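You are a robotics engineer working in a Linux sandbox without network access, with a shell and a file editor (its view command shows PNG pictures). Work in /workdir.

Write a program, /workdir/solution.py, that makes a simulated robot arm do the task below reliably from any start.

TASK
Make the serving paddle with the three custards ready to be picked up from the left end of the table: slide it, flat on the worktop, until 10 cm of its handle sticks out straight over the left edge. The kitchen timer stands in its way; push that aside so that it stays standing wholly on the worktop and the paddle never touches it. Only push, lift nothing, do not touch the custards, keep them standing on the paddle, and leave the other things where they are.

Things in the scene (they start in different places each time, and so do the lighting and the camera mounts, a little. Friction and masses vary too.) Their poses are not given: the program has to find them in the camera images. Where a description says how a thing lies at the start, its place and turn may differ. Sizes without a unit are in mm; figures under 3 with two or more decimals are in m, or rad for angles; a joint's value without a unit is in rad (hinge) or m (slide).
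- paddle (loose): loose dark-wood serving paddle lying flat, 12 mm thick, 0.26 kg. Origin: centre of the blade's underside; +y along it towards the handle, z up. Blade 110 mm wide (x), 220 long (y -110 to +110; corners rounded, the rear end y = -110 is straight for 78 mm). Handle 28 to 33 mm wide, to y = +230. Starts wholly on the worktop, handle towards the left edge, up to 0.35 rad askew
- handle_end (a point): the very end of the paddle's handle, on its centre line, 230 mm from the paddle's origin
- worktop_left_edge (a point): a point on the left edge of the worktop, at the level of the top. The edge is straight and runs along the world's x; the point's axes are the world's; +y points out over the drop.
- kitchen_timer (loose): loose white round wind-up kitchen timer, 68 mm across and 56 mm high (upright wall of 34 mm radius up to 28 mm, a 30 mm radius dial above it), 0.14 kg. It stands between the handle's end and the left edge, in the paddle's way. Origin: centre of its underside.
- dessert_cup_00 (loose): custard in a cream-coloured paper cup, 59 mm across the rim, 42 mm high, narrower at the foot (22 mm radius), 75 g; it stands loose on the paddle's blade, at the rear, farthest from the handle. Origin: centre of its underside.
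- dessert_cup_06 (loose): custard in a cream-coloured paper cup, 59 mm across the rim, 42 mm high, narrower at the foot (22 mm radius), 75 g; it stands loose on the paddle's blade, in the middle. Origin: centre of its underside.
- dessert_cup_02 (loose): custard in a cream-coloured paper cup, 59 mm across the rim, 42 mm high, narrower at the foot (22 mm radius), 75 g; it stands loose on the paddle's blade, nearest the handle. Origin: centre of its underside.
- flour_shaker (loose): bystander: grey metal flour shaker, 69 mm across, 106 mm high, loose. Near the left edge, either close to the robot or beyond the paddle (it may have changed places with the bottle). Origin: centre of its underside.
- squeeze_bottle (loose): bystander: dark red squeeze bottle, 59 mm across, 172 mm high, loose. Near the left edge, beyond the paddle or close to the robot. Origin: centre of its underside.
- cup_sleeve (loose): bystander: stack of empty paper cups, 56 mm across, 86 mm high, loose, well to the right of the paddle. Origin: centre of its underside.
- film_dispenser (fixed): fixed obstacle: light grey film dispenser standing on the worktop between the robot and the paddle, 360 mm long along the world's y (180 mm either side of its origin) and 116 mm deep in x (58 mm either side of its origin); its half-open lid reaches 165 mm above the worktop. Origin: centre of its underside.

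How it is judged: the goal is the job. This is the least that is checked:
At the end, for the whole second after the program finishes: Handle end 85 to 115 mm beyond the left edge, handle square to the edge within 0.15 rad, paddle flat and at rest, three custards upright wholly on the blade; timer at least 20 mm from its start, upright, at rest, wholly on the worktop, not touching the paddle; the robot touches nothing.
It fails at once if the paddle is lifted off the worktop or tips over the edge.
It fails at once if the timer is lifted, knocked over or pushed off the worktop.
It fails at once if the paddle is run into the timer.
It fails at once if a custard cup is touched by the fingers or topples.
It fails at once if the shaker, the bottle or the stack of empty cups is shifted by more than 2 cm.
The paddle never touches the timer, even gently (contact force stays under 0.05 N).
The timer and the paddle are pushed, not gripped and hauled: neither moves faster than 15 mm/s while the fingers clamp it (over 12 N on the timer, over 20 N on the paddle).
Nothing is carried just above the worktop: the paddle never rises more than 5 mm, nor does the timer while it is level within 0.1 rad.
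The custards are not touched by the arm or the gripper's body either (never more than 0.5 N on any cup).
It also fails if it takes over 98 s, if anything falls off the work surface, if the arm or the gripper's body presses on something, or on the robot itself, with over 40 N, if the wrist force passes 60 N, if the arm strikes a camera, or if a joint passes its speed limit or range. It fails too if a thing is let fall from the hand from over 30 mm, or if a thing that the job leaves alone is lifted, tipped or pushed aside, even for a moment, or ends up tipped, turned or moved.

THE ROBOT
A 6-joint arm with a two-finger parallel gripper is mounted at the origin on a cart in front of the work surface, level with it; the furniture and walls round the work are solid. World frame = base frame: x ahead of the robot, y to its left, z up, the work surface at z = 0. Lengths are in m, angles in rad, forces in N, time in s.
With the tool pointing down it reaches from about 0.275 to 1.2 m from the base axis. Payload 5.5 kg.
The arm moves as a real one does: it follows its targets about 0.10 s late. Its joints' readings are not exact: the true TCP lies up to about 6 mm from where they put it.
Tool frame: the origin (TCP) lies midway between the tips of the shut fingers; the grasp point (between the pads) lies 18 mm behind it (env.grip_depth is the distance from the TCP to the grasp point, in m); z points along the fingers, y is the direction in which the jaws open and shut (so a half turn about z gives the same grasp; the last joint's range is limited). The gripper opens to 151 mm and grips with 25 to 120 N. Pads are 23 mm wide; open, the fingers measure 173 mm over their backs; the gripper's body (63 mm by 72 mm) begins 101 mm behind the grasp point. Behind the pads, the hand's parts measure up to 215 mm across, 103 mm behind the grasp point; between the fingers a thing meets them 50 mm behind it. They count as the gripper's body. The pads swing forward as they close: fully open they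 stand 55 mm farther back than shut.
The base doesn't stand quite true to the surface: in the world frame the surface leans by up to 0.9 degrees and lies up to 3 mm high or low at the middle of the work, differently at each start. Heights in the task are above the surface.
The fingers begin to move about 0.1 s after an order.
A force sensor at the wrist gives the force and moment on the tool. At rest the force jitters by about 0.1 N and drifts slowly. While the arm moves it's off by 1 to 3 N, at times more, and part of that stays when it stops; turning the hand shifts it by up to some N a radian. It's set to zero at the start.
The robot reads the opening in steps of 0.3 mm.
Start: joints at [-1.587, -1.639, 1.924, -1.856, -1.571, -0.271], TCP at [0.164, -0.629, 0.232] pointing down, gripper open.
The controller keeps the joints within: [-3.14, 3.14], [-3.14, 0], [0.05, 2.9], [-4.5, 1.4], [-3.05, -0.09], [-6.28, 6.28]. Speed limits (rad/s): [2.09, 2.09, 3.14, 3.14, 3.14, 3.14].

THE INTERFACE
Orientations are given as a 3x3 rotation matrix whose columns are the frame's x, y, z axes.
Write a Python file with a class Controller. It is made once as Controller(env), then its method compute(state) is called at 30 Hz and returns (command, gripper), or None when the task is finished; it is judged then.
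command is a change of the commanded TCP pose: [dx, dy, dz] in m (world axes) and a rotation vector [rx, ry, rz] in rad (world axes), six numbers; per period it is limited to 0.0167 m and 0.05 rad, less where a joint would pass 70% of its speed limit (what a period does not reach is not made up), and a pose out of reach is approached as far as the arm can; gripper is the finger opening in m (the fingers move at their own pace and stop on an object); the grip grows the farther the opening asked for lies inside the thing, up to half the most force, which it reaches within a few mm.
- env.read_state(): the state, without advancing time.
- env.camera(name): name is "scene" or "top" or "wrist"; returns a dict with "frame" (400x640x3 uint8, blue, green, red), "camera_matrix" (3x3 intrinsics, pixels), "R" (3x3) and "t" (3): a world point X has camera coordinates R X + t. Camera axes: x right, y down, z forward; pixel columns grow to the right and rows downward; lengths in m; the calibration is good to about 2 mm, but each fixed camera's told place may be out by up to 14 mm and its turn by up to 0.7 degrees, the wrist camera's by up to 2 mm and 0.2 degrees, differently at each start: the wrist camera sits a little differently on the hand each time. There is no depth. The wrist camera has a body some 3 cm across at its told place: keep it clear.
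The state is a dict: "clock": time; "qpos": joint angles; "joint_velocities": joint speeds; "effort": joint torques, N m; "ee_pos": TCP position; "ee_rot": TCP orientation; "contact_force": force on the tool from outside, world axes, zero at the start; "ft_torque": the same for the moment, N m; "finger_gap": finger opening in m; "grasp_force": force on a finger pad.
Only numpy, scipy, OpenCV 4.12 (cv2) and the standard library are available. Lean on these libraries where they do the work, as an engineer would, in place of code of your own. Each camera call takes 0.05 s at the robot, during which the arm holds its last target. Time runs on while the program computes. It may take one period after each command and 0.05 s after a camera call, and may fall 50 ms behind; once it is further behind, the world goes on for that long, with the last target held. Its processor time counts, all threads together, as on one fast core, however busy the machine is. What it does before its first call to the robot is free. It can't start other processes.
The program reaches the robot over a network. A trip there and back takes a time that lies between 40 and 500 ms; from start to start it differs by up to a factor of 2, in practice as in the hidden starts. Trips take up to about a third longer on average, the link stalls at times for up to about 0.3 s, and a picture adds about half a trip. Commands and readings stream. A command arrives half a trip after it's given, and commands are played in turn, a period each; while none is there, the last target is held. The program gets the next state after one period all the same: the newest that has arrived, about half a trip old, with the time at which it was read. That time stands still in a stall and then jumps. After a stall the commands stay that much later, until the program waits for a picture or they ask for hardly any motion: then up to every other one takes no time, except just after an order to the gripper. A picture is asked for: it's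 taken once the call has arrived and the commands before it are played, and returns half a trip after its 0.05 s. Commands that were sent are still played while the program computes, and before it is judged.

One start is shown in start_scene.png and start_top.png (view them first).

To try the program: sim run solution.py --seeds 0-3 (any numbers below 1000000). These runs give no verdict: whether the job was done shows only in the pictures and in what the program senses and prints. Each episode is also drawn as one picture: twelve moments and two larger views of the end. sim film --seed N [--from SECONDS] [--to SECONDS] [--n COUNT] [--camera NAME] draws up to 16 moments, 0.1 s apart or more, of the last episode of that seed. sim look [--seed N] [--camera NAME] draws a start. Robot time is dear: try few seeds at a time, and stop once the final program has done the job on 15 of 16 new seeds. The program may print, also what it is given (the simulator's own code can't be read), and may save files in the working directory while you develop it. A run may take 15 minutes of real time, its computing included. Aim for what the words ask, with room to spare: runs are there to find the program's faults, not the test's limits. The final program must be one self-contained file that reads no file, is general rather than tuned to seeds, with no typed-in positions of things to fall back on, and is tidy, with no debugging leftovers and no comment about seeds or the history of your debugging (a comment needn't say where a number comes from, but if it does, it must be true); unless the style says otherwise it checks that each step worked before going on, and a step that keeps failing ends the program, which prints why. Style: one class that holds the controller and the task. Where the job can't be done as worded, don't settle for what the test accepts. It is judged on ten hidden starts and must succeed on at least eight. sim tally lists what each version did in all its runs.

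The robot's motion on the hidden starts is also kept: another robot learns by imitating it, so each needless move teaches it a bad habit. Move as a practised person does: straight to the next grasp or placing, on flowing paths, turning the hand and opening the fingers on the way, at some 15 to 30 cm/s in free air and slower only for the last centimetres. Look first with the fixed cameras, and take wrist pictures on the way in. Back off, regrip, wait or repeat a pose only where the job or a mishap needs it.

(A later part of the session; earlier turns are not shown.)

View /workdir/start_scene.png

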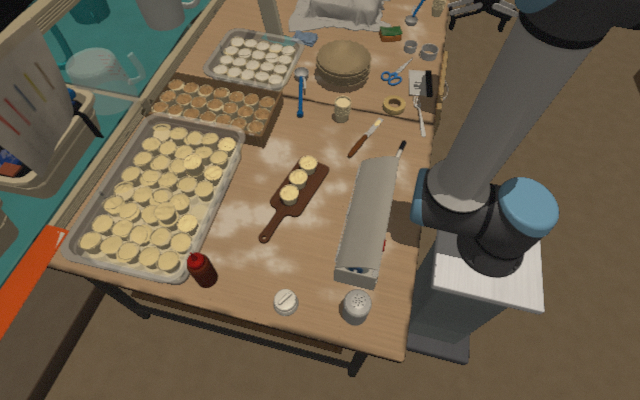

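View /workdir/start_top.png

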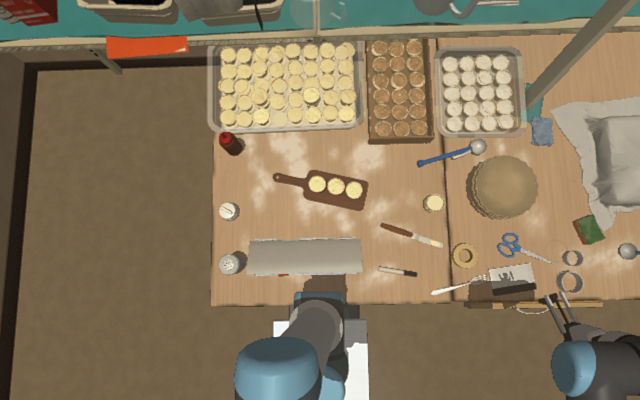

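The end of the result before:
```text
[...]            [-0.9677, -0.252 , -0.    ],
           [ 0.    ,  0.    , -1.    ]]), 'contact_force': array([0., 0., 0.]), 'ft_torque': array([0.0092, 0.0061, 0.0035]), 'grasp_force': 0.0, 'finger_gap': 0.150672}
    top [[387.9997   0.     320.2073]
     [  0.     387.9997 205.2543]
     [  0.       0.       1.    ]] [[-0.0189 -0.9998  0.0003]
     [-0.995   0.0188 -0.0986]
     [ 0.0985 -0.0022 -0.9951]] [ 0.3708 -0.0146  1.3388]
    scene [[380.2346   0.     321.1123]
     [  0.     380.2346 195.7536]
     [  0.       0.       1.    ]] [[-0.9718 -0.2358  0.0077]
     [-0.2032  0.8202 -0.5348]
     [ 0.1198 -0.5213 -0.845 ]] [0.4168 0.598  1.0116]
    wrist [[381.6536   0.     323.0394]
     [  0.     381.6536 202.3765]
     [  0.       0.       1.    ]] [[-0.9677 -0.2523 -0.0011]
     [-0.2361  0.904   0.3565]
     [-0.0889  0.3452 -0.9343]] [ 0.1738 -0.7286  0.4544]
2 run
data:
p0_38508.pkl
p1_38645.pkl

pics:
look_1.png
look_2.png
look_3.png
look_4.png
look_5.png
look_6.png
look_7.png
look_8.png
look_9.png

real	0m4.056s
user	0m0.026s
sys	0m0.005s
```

```bash
cd /workdir; cat > ortho.py <<'E'
import numpy as np, cv2, pickle, glob
def ortho(c,z=0,x0=0.15,x1=1.25,y0=-0.7,y1=0.55,res=0.001):
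    # image: col -> -y, row -> -x
    W=int((y1-y0)/res);H=int((x1-x0)/res)
    A=np.array([[0,-res,x1],[-res,0,y1],[0,0,z],[0,0,1]])
    P=c['camera_matrix']@np.c_[c['R'],c['t']]
    im=cv2.warpPerspective(c['frame'],P@A,(W,H),flags=cv2.INTER_CUBIC|cv2.WARP_INVERSE_MAP)
    for x in np.arange(np.ceil(x0*10)/10,x1,0.1):
        r=int((x1-x)/res);cv2.line(im,(0,r),(12,r),(0,255,0));cv2.putText(im,'%.1f'%x,(14,r),0,0.45,(0,255,0))
    for y in np.arange(np.ceil(y0*10)/10,y1,0.1):
        r=int((y1-y)/res);cv2.line(im,(r,0),(r,12),(0,255,0));cv2.putText(im,'%.1f'%y,(r,24),0,0.45,(0,255,0))
    return im
if __name__=='__main__':
    d=pickle.load(open(sorted(glob.glob('data/p0*'))[0],'rb'))
    cv2.imwrite('m.png',ortho(d['top']));cv2.imwrite('m2.png',ortho(d['scene']))
    st=d['st'];w=d['wrist']
    print(st['ee_rot'].T@(-w['R'].T@w['t']-st['ee_pos']), w['R']@st['ee_rot'])
E
python3 ortho.py
```

View /workdir/m.png

View /workdir/m2.png

```text
[ 0.09883973  0.01540846 -0.22241987] [[ 2.50435490e-04  9.99999331e-01  1.12951486e-03]
 [-9.34293147e-01  6.36658433e-04 -3.56505134e-01]
 [-3.56505615e-01 -9.66016452e-04  9.34292681e-01]]
```

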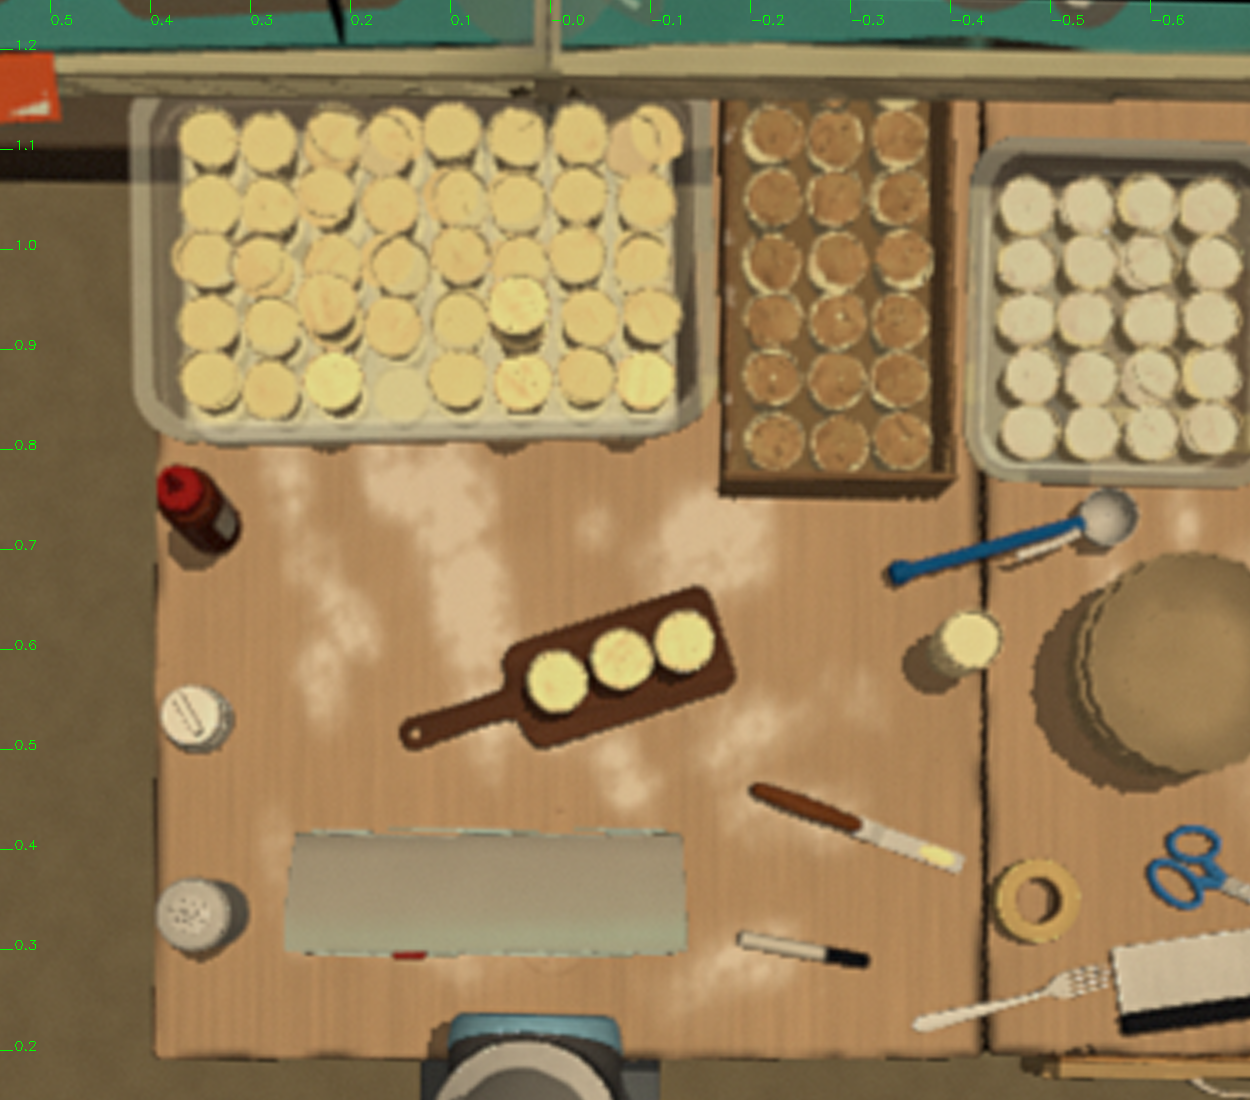

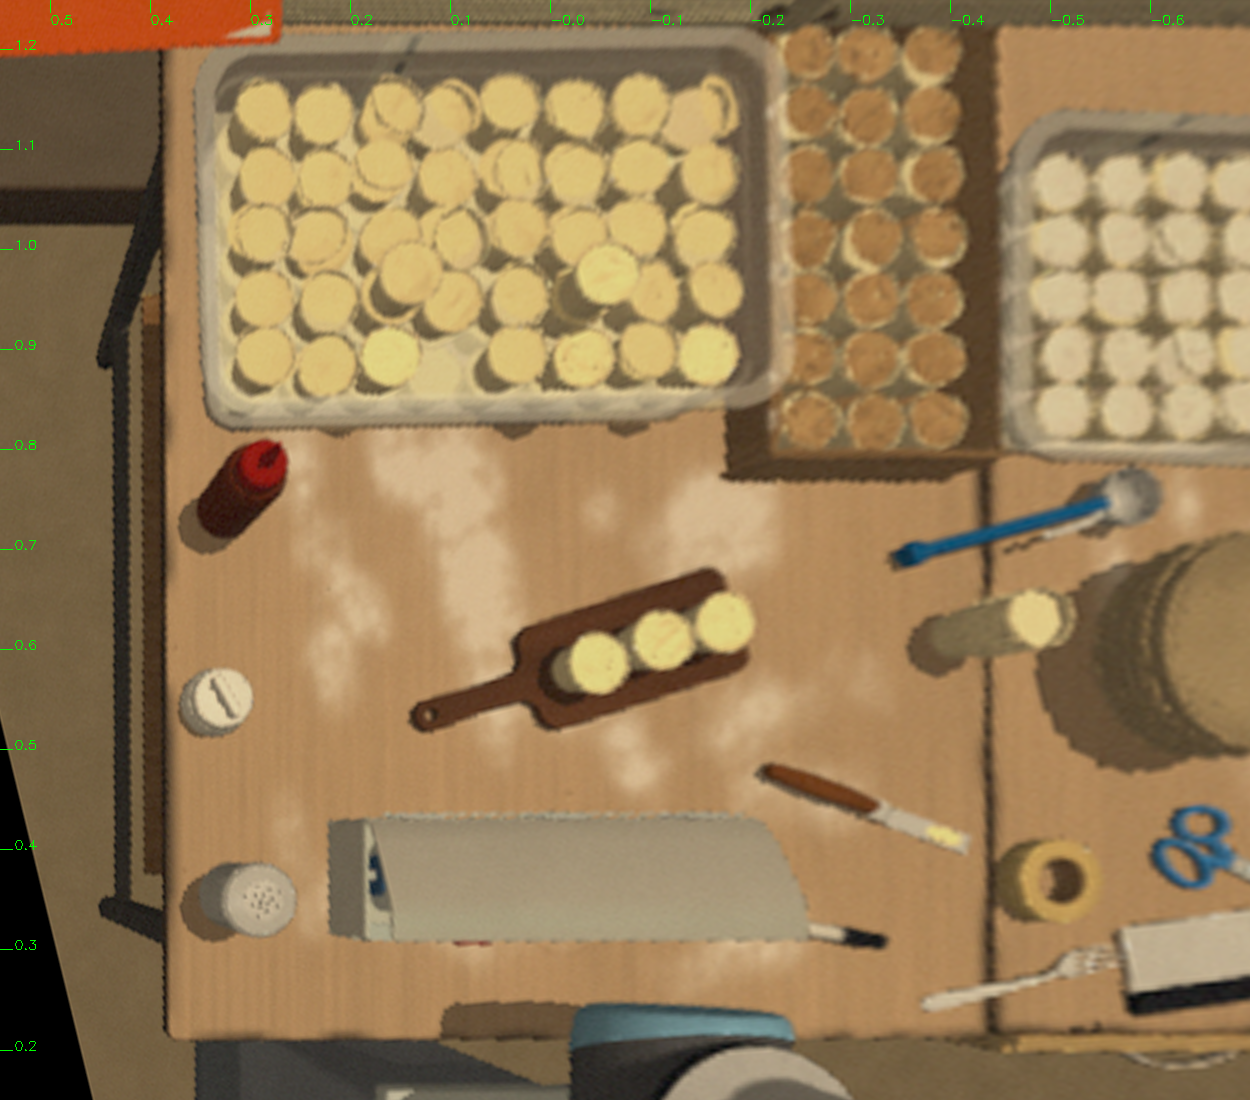

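```bash
cd /workdir; mkdir -p looks; for s in $(seq 0 47); do for c in top scene; do p=$(sim look --seed $s --camera $c | awk '{print $2}'); mv $p looks/${c}_$s.png; done; done; python3 -c "
import cv2,numpy as np
for k in range(2):
  im=[]
  for i in range(k*24,k*24+24):
    a=cv2.resize(cv2.imread(f'looks/top_{i}.png')[110:320,185:495],None,fx=1.4,fy=1.4,interpolation=cv2.INTER_CUBIC);cv2.putText(a,str(i),(2,20),0,0.6,(0,255,0),2);im.append(a)
  cv2.imwrite(f'm{k}.png',np.vstack([np.hstack(im[i:i+4]) for i in range(0,24,4)]))"
```

View /workdir/m0.png

View /workdir/m1.png

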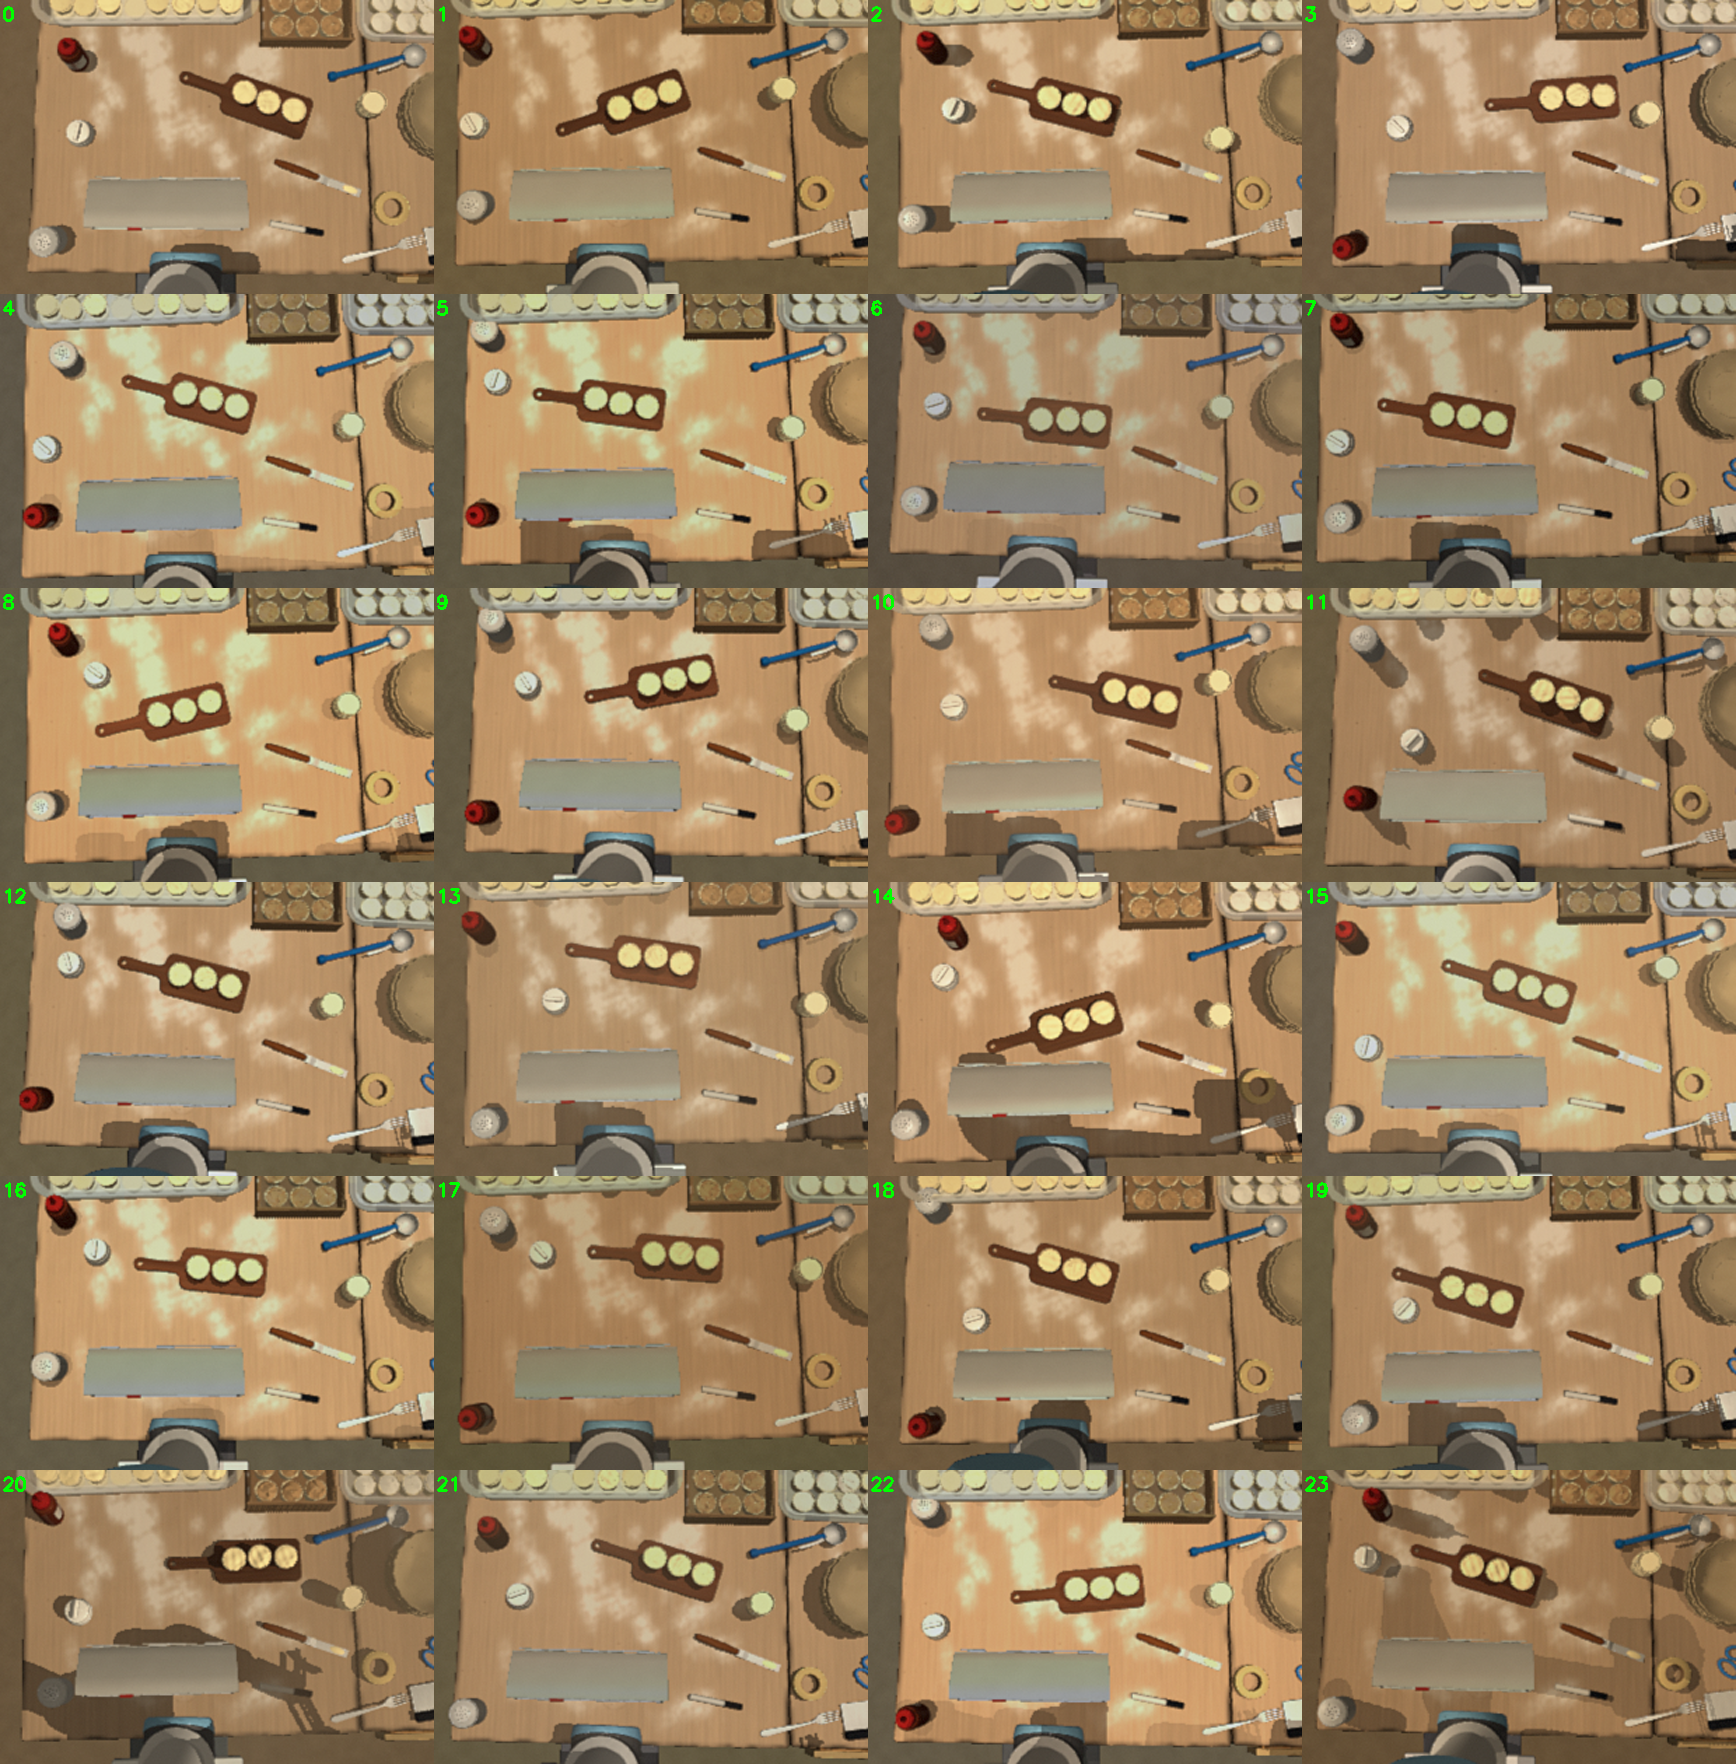

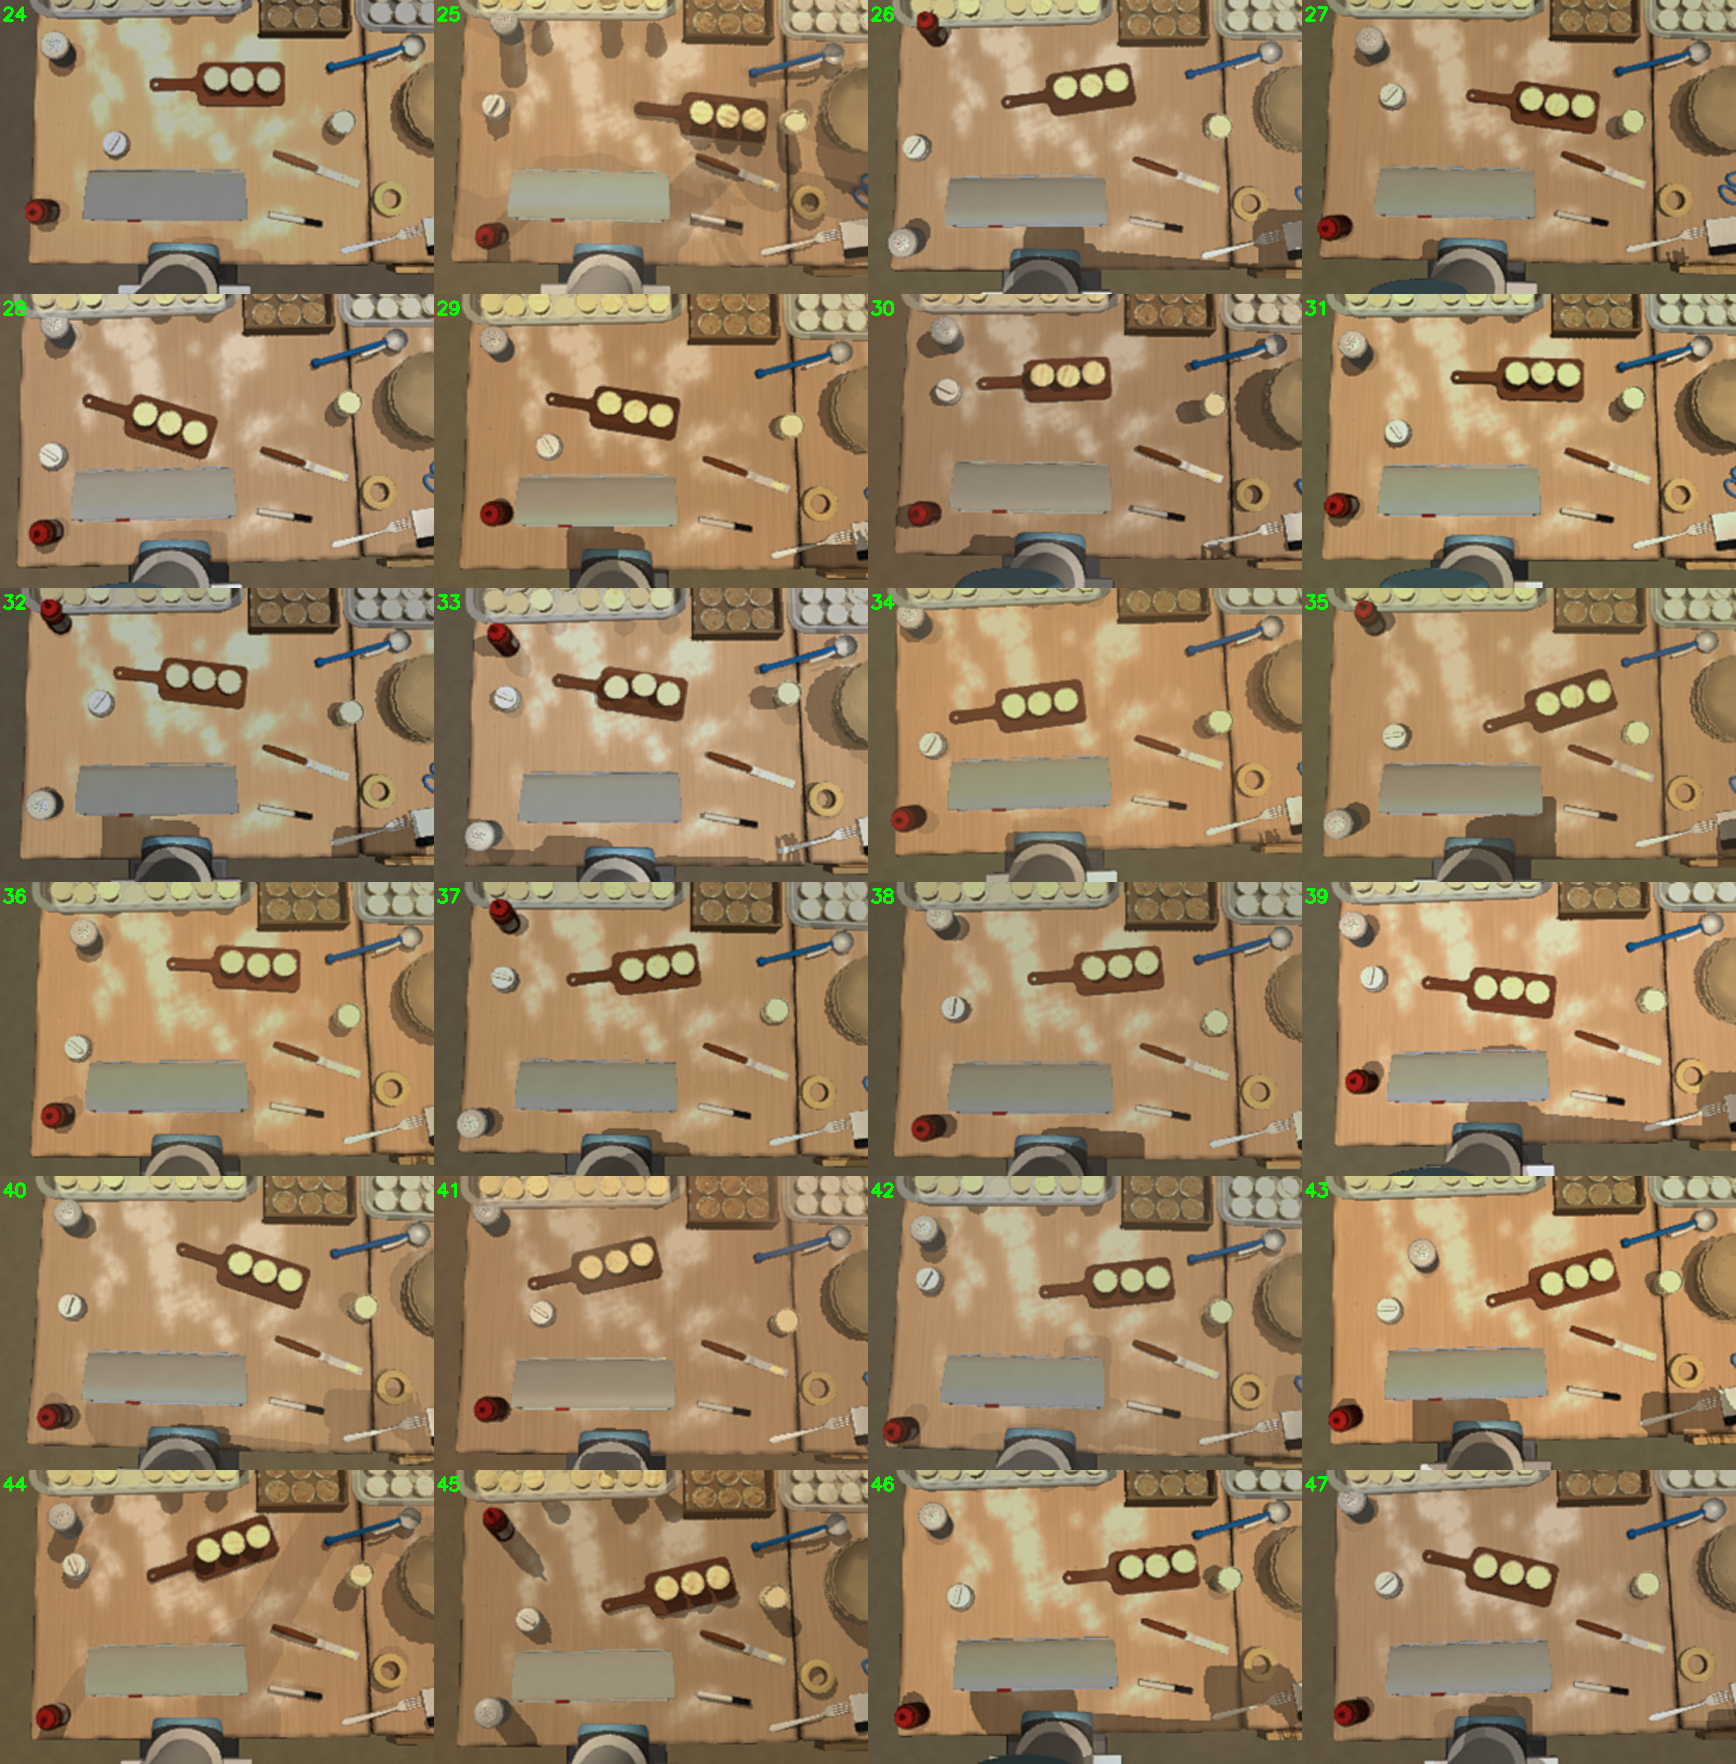

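```bash
cd /workdir; cat > dev1.py <<'E'
import numpy as np, pickle
from scipy.spatial.transform import Rotation as Rot
def tool(yaw,tilt=0):
    return Rot.from_euler('z',yaw).as_matrix()@Rot.from_euler('y',-tilt).as_matrix()@np.diag([1.,-1,-1])
class Controller:
    def __init__(s, env):
        s.env=env; s.g=None; s.grip=0.15; s.log=[]; s.pics={}
    def move(s,p,R,T):
        p=np.array(p,float);p0=s.p.copy();rv=Rot.from_matrix(R@s.R.T).as_rotvec();n=int(T*30);u0=0
        for i in range(1,n+1):
            t=i/n;u=t*t*(3-2*t)
            yield np.r_[(p-p0)*(u-u0),rv*(u-u0)];u0=u
    def wait(s,T):
        for i in range(int(T*30)): yield np.zeros(6)
    def pic(s,k,c):
        s.pics[k]=dict(s.env.camera(c),st=s.env.read_state(),p=s.p.copy(),Rc=s.R.copy())
    def touch(s,v=0.006):
        yield from s.wait(0.4)
        f0=s.st['contact_force'].copy()
        for i in range(200):
            if s.st['contact_force'][2]-f0[2]>3: break
            yield np.r_[0,0,-v/30,0,0,0]
        z=s.st['ee_pos'][2]
        yield from s.wait(0.4)
        print('touch',s.p,z,s.st['ee_pos'],s.st['contact_force']-f0,s.st['finger_gap'])
        yield from s.move(s.p+[0,0,0.012],s.R,0.4)
    def run(s):
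        s.pic('top','top');s.pic('scene','scene')
        s.grip=0.035
        yield from s.move([0.52,0.05,0.27],tool(0),3)
        s.pic('w0a','wrist')
        yield from s.wait(0.4)
        s.pic('w0','wrist');s.pic('t0','top');s.pic('s0','scene')
        yield from s.move([0.55,0.28,0.15],tool(0,0.17),1.5)
        yield from s.wait(0.3)
        s.pic('w1','wrist')
        yield from s.move([0.6,-0.2,0.15],tool(np.pi/2,0.2),2.5)
        yield from s.wait(0.3)
        s.pic('w2','wrist');s.pic('t2','top');s.pic('s2','scene')
        s.grip=0
        yield from s.move([0.6,-0.26,0.015],tool(np.pi/2,0),1.5)
        yield from s.touch()
        s.grip=0.05
        yield from s.wait(0.6)
        yield from s.move(s.p+[0,0,-0.006],s.R,0.3)
        yield from s.touch()
        s.pic('w3','wrist')
        s.grip=0.09
        yield from s.wait(0.6)
        yield from s.move(s.p+[0,0,-0.015],s.R,0.3)
        yield from s.touch()
        yield from s.move([0.6,-0.26,0.25],s.R,1)
        R1=Rot.from_euler('x',1.35).as_matrix()@tool(np.pi/2)
        yield from s.move([0.5,0.1,0.85],R1,3)
        for g in (0.09,0.05,0.0):
            s.grip=g
            yield from s.wait(0.9)
            s.pic('A%d'%(g*1000),'top');s.pic('As%d'%(g*1000),'scene');s.pic('Aw%d'%(g*1000),'wrist')
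        yield from s.move(s.p,R1@Rot.from_euler('z',np.pi/2).as_matrix(),1.8)
        for g in (0.0,0.05):
            s.grip=g
            yield from s.wait(0.9)
            s.pic('B%d'%(g*1000),'top');s.pic('Bs%d'%(g*1000),'scene')
    def compute(s, st):
        s.st=st
        if s.g is None:
            s.p=st['ee_pos'].copy();s.R=st['ee_rot'].copy();s.g=s.run()
        c=next(s.g,None)
        if c is None:
            pickle.dump((s.pics,s.log),open('/workdir/data/dev1.pkl','wb'));return None
        s.p=s.p+c[:3];s.R=Rot.from_rotvec(c[3:]).as_matrix()@s.R
        s.log.append((st,s.p.copy(),s.R.copy(),s.grip))
        return c,s.grip
E
sim run dev1.py --seeds 1; python3 -c "
import pickle,cv2,numpy as np
P,L=pickle.load(open('data/dev1.pkl','rb'))
ks=['w0','w1','w2','w3','t0','s0','t2','s2']
cv2.imwrite('m.png',np.vstack([np.hstack([P[k]['frame'] for k in ks[i:i+2]]) for i in range(0,8,2)]))
ks=['A90','A50','A0','B0','B50','As50','Aw50','Aw0']
cv2.imwrite('m2.png',np.vstack([np.hstack([P[k]['frame'] for k in ks[i:i+2]]) for i in range(0,8,2)]))
for k in P: print(k,P[k]['st']['clock'],P[k]['st']['ee_pos']-P[k]['p'],P[k]['st']['finger_gap'])
"
```

View /workdir/m.png

View /workdir/m2.png

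```text
seed 1: ran (35.45 s)
  peaks (forces smoothed over 0.04 s; joint_speed as a share of its limit): {'wrist_N': 38.38, 'joint_speed': 0.5}
  printed:
    touch [ 0.6    -0.26    0.0024] 0.0036189596212863988 [ 0.60024413 -0.26012017  0.00346171] [-13.81348044  10.71069286  34.0170763 ] 0.0
    touch [ 0.6    -0.26   -0.0014] -0.0002872413056754716 [ 6.00222153e-01 -2.60094508e-01 -4.62165507e-04] [-10.97743969   9.43255137  30.3709999 ] 0.050052
    touch [ 0.6    -0.26   -0.0112] -0.01007169970799699 [ 0.60017009 -0.26011454 -0.01031791] [-10.06727165   9.0261347   29.86139215] 0.090042
seed 1 drawn, picture: /workdir/pics/film_3_1.png
1 run
top 0.1167 [-1.50627273e-05 -1.56417326e-05  1.55335751e-05] 0.150672
scene 0.3 [ 2.03824378e-06  2.93549408e-06 -3.26863749e-06] 0.150672
w0a 3.4833 [-2.44814887e-04 -4.19578222e-04 -1.62247060e-05] 0.035087999999999994
w0 4.0583 [3.62629795e-07 8.74914655e-07 4.49399654e-06] 0.035087999999999994
t0 4.2 [-1.70350147e-06  2.45384084e-06  3.03169449e-06] 0.035087999999999994
s0 4.375 [2.80970242e-06 8.00945276e-06 4.55045321e-06] 0.035087999999999994
w1 6.3417 [-1.00390207e-05  6.80517650e-06 -2.49023634e-06] 0.035087999999999994
w2 9.325 [ 1.70563793e-06 -2.46198004e-06 -8.41740924e-07] 0.035087999999999994
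t2 9.4917 [1.16842460e-05 5.73282202e-06 5.58685369e-06] 0.035087999999999994
s2 9.6417 [ 4.26686505e-06 -4.86330069e-06 -5.22666314e-06] 0.035087999999999994
w3 18.3417 [ 1.23379324e-04 -9.34700382e-05 -3.14043520e-04] 0.050052
A90 26.6583 [-9.09698382e-06  1.40272425e-05  4.12268582e-06] 0.090042
As90 26.8 [-1.60973876e-05  1.59582742e-05  6.58409227e-06] 0.090042
Aw90 27.05 [-1.10467213e-05  4.54248557e-06  7.23770024e-06] 0.090042
A50 28.1333 [-3.92721973e-07 -6.85222898e-06 -2.51641453e-06] 0.050052
As50 28.2917 [-3.40916288e-06 -4.17846545e-06 -3.07377301e-07] 0.050052
Aw50 28.4417 [-1.42762943e-05  6.42456948e-06  8.49374681e-06] 0.050052
A0 29.525 [-4.64413162e-06  4.59203143e-06  5.82712679e-06] 0.0
As0 29.6917 [-1.80004504e-06 -1.02008701e-06  1.85870890e-06] 0.0
Aw0 29.85 [-1.22287590e-05  6.63248124e-06  3.72929552e-06] 0.0
B0 32.7333 [-8.19386551e-06 -5.25750551e-07 -6.69257921e-07] 0.0
Bs0 32.8833 [-4.12056226e-06  1.03511243e-05  4.33317438e-06] 0.0
B50 33.9583 [-1.09608214e-05  3.99718871e-06  7.87667451e-07] 0.050052
Bs50 34.1167 [-1.44105351e-06 -2.74322366e-06 -9.76425175e-07] 0.050052
```

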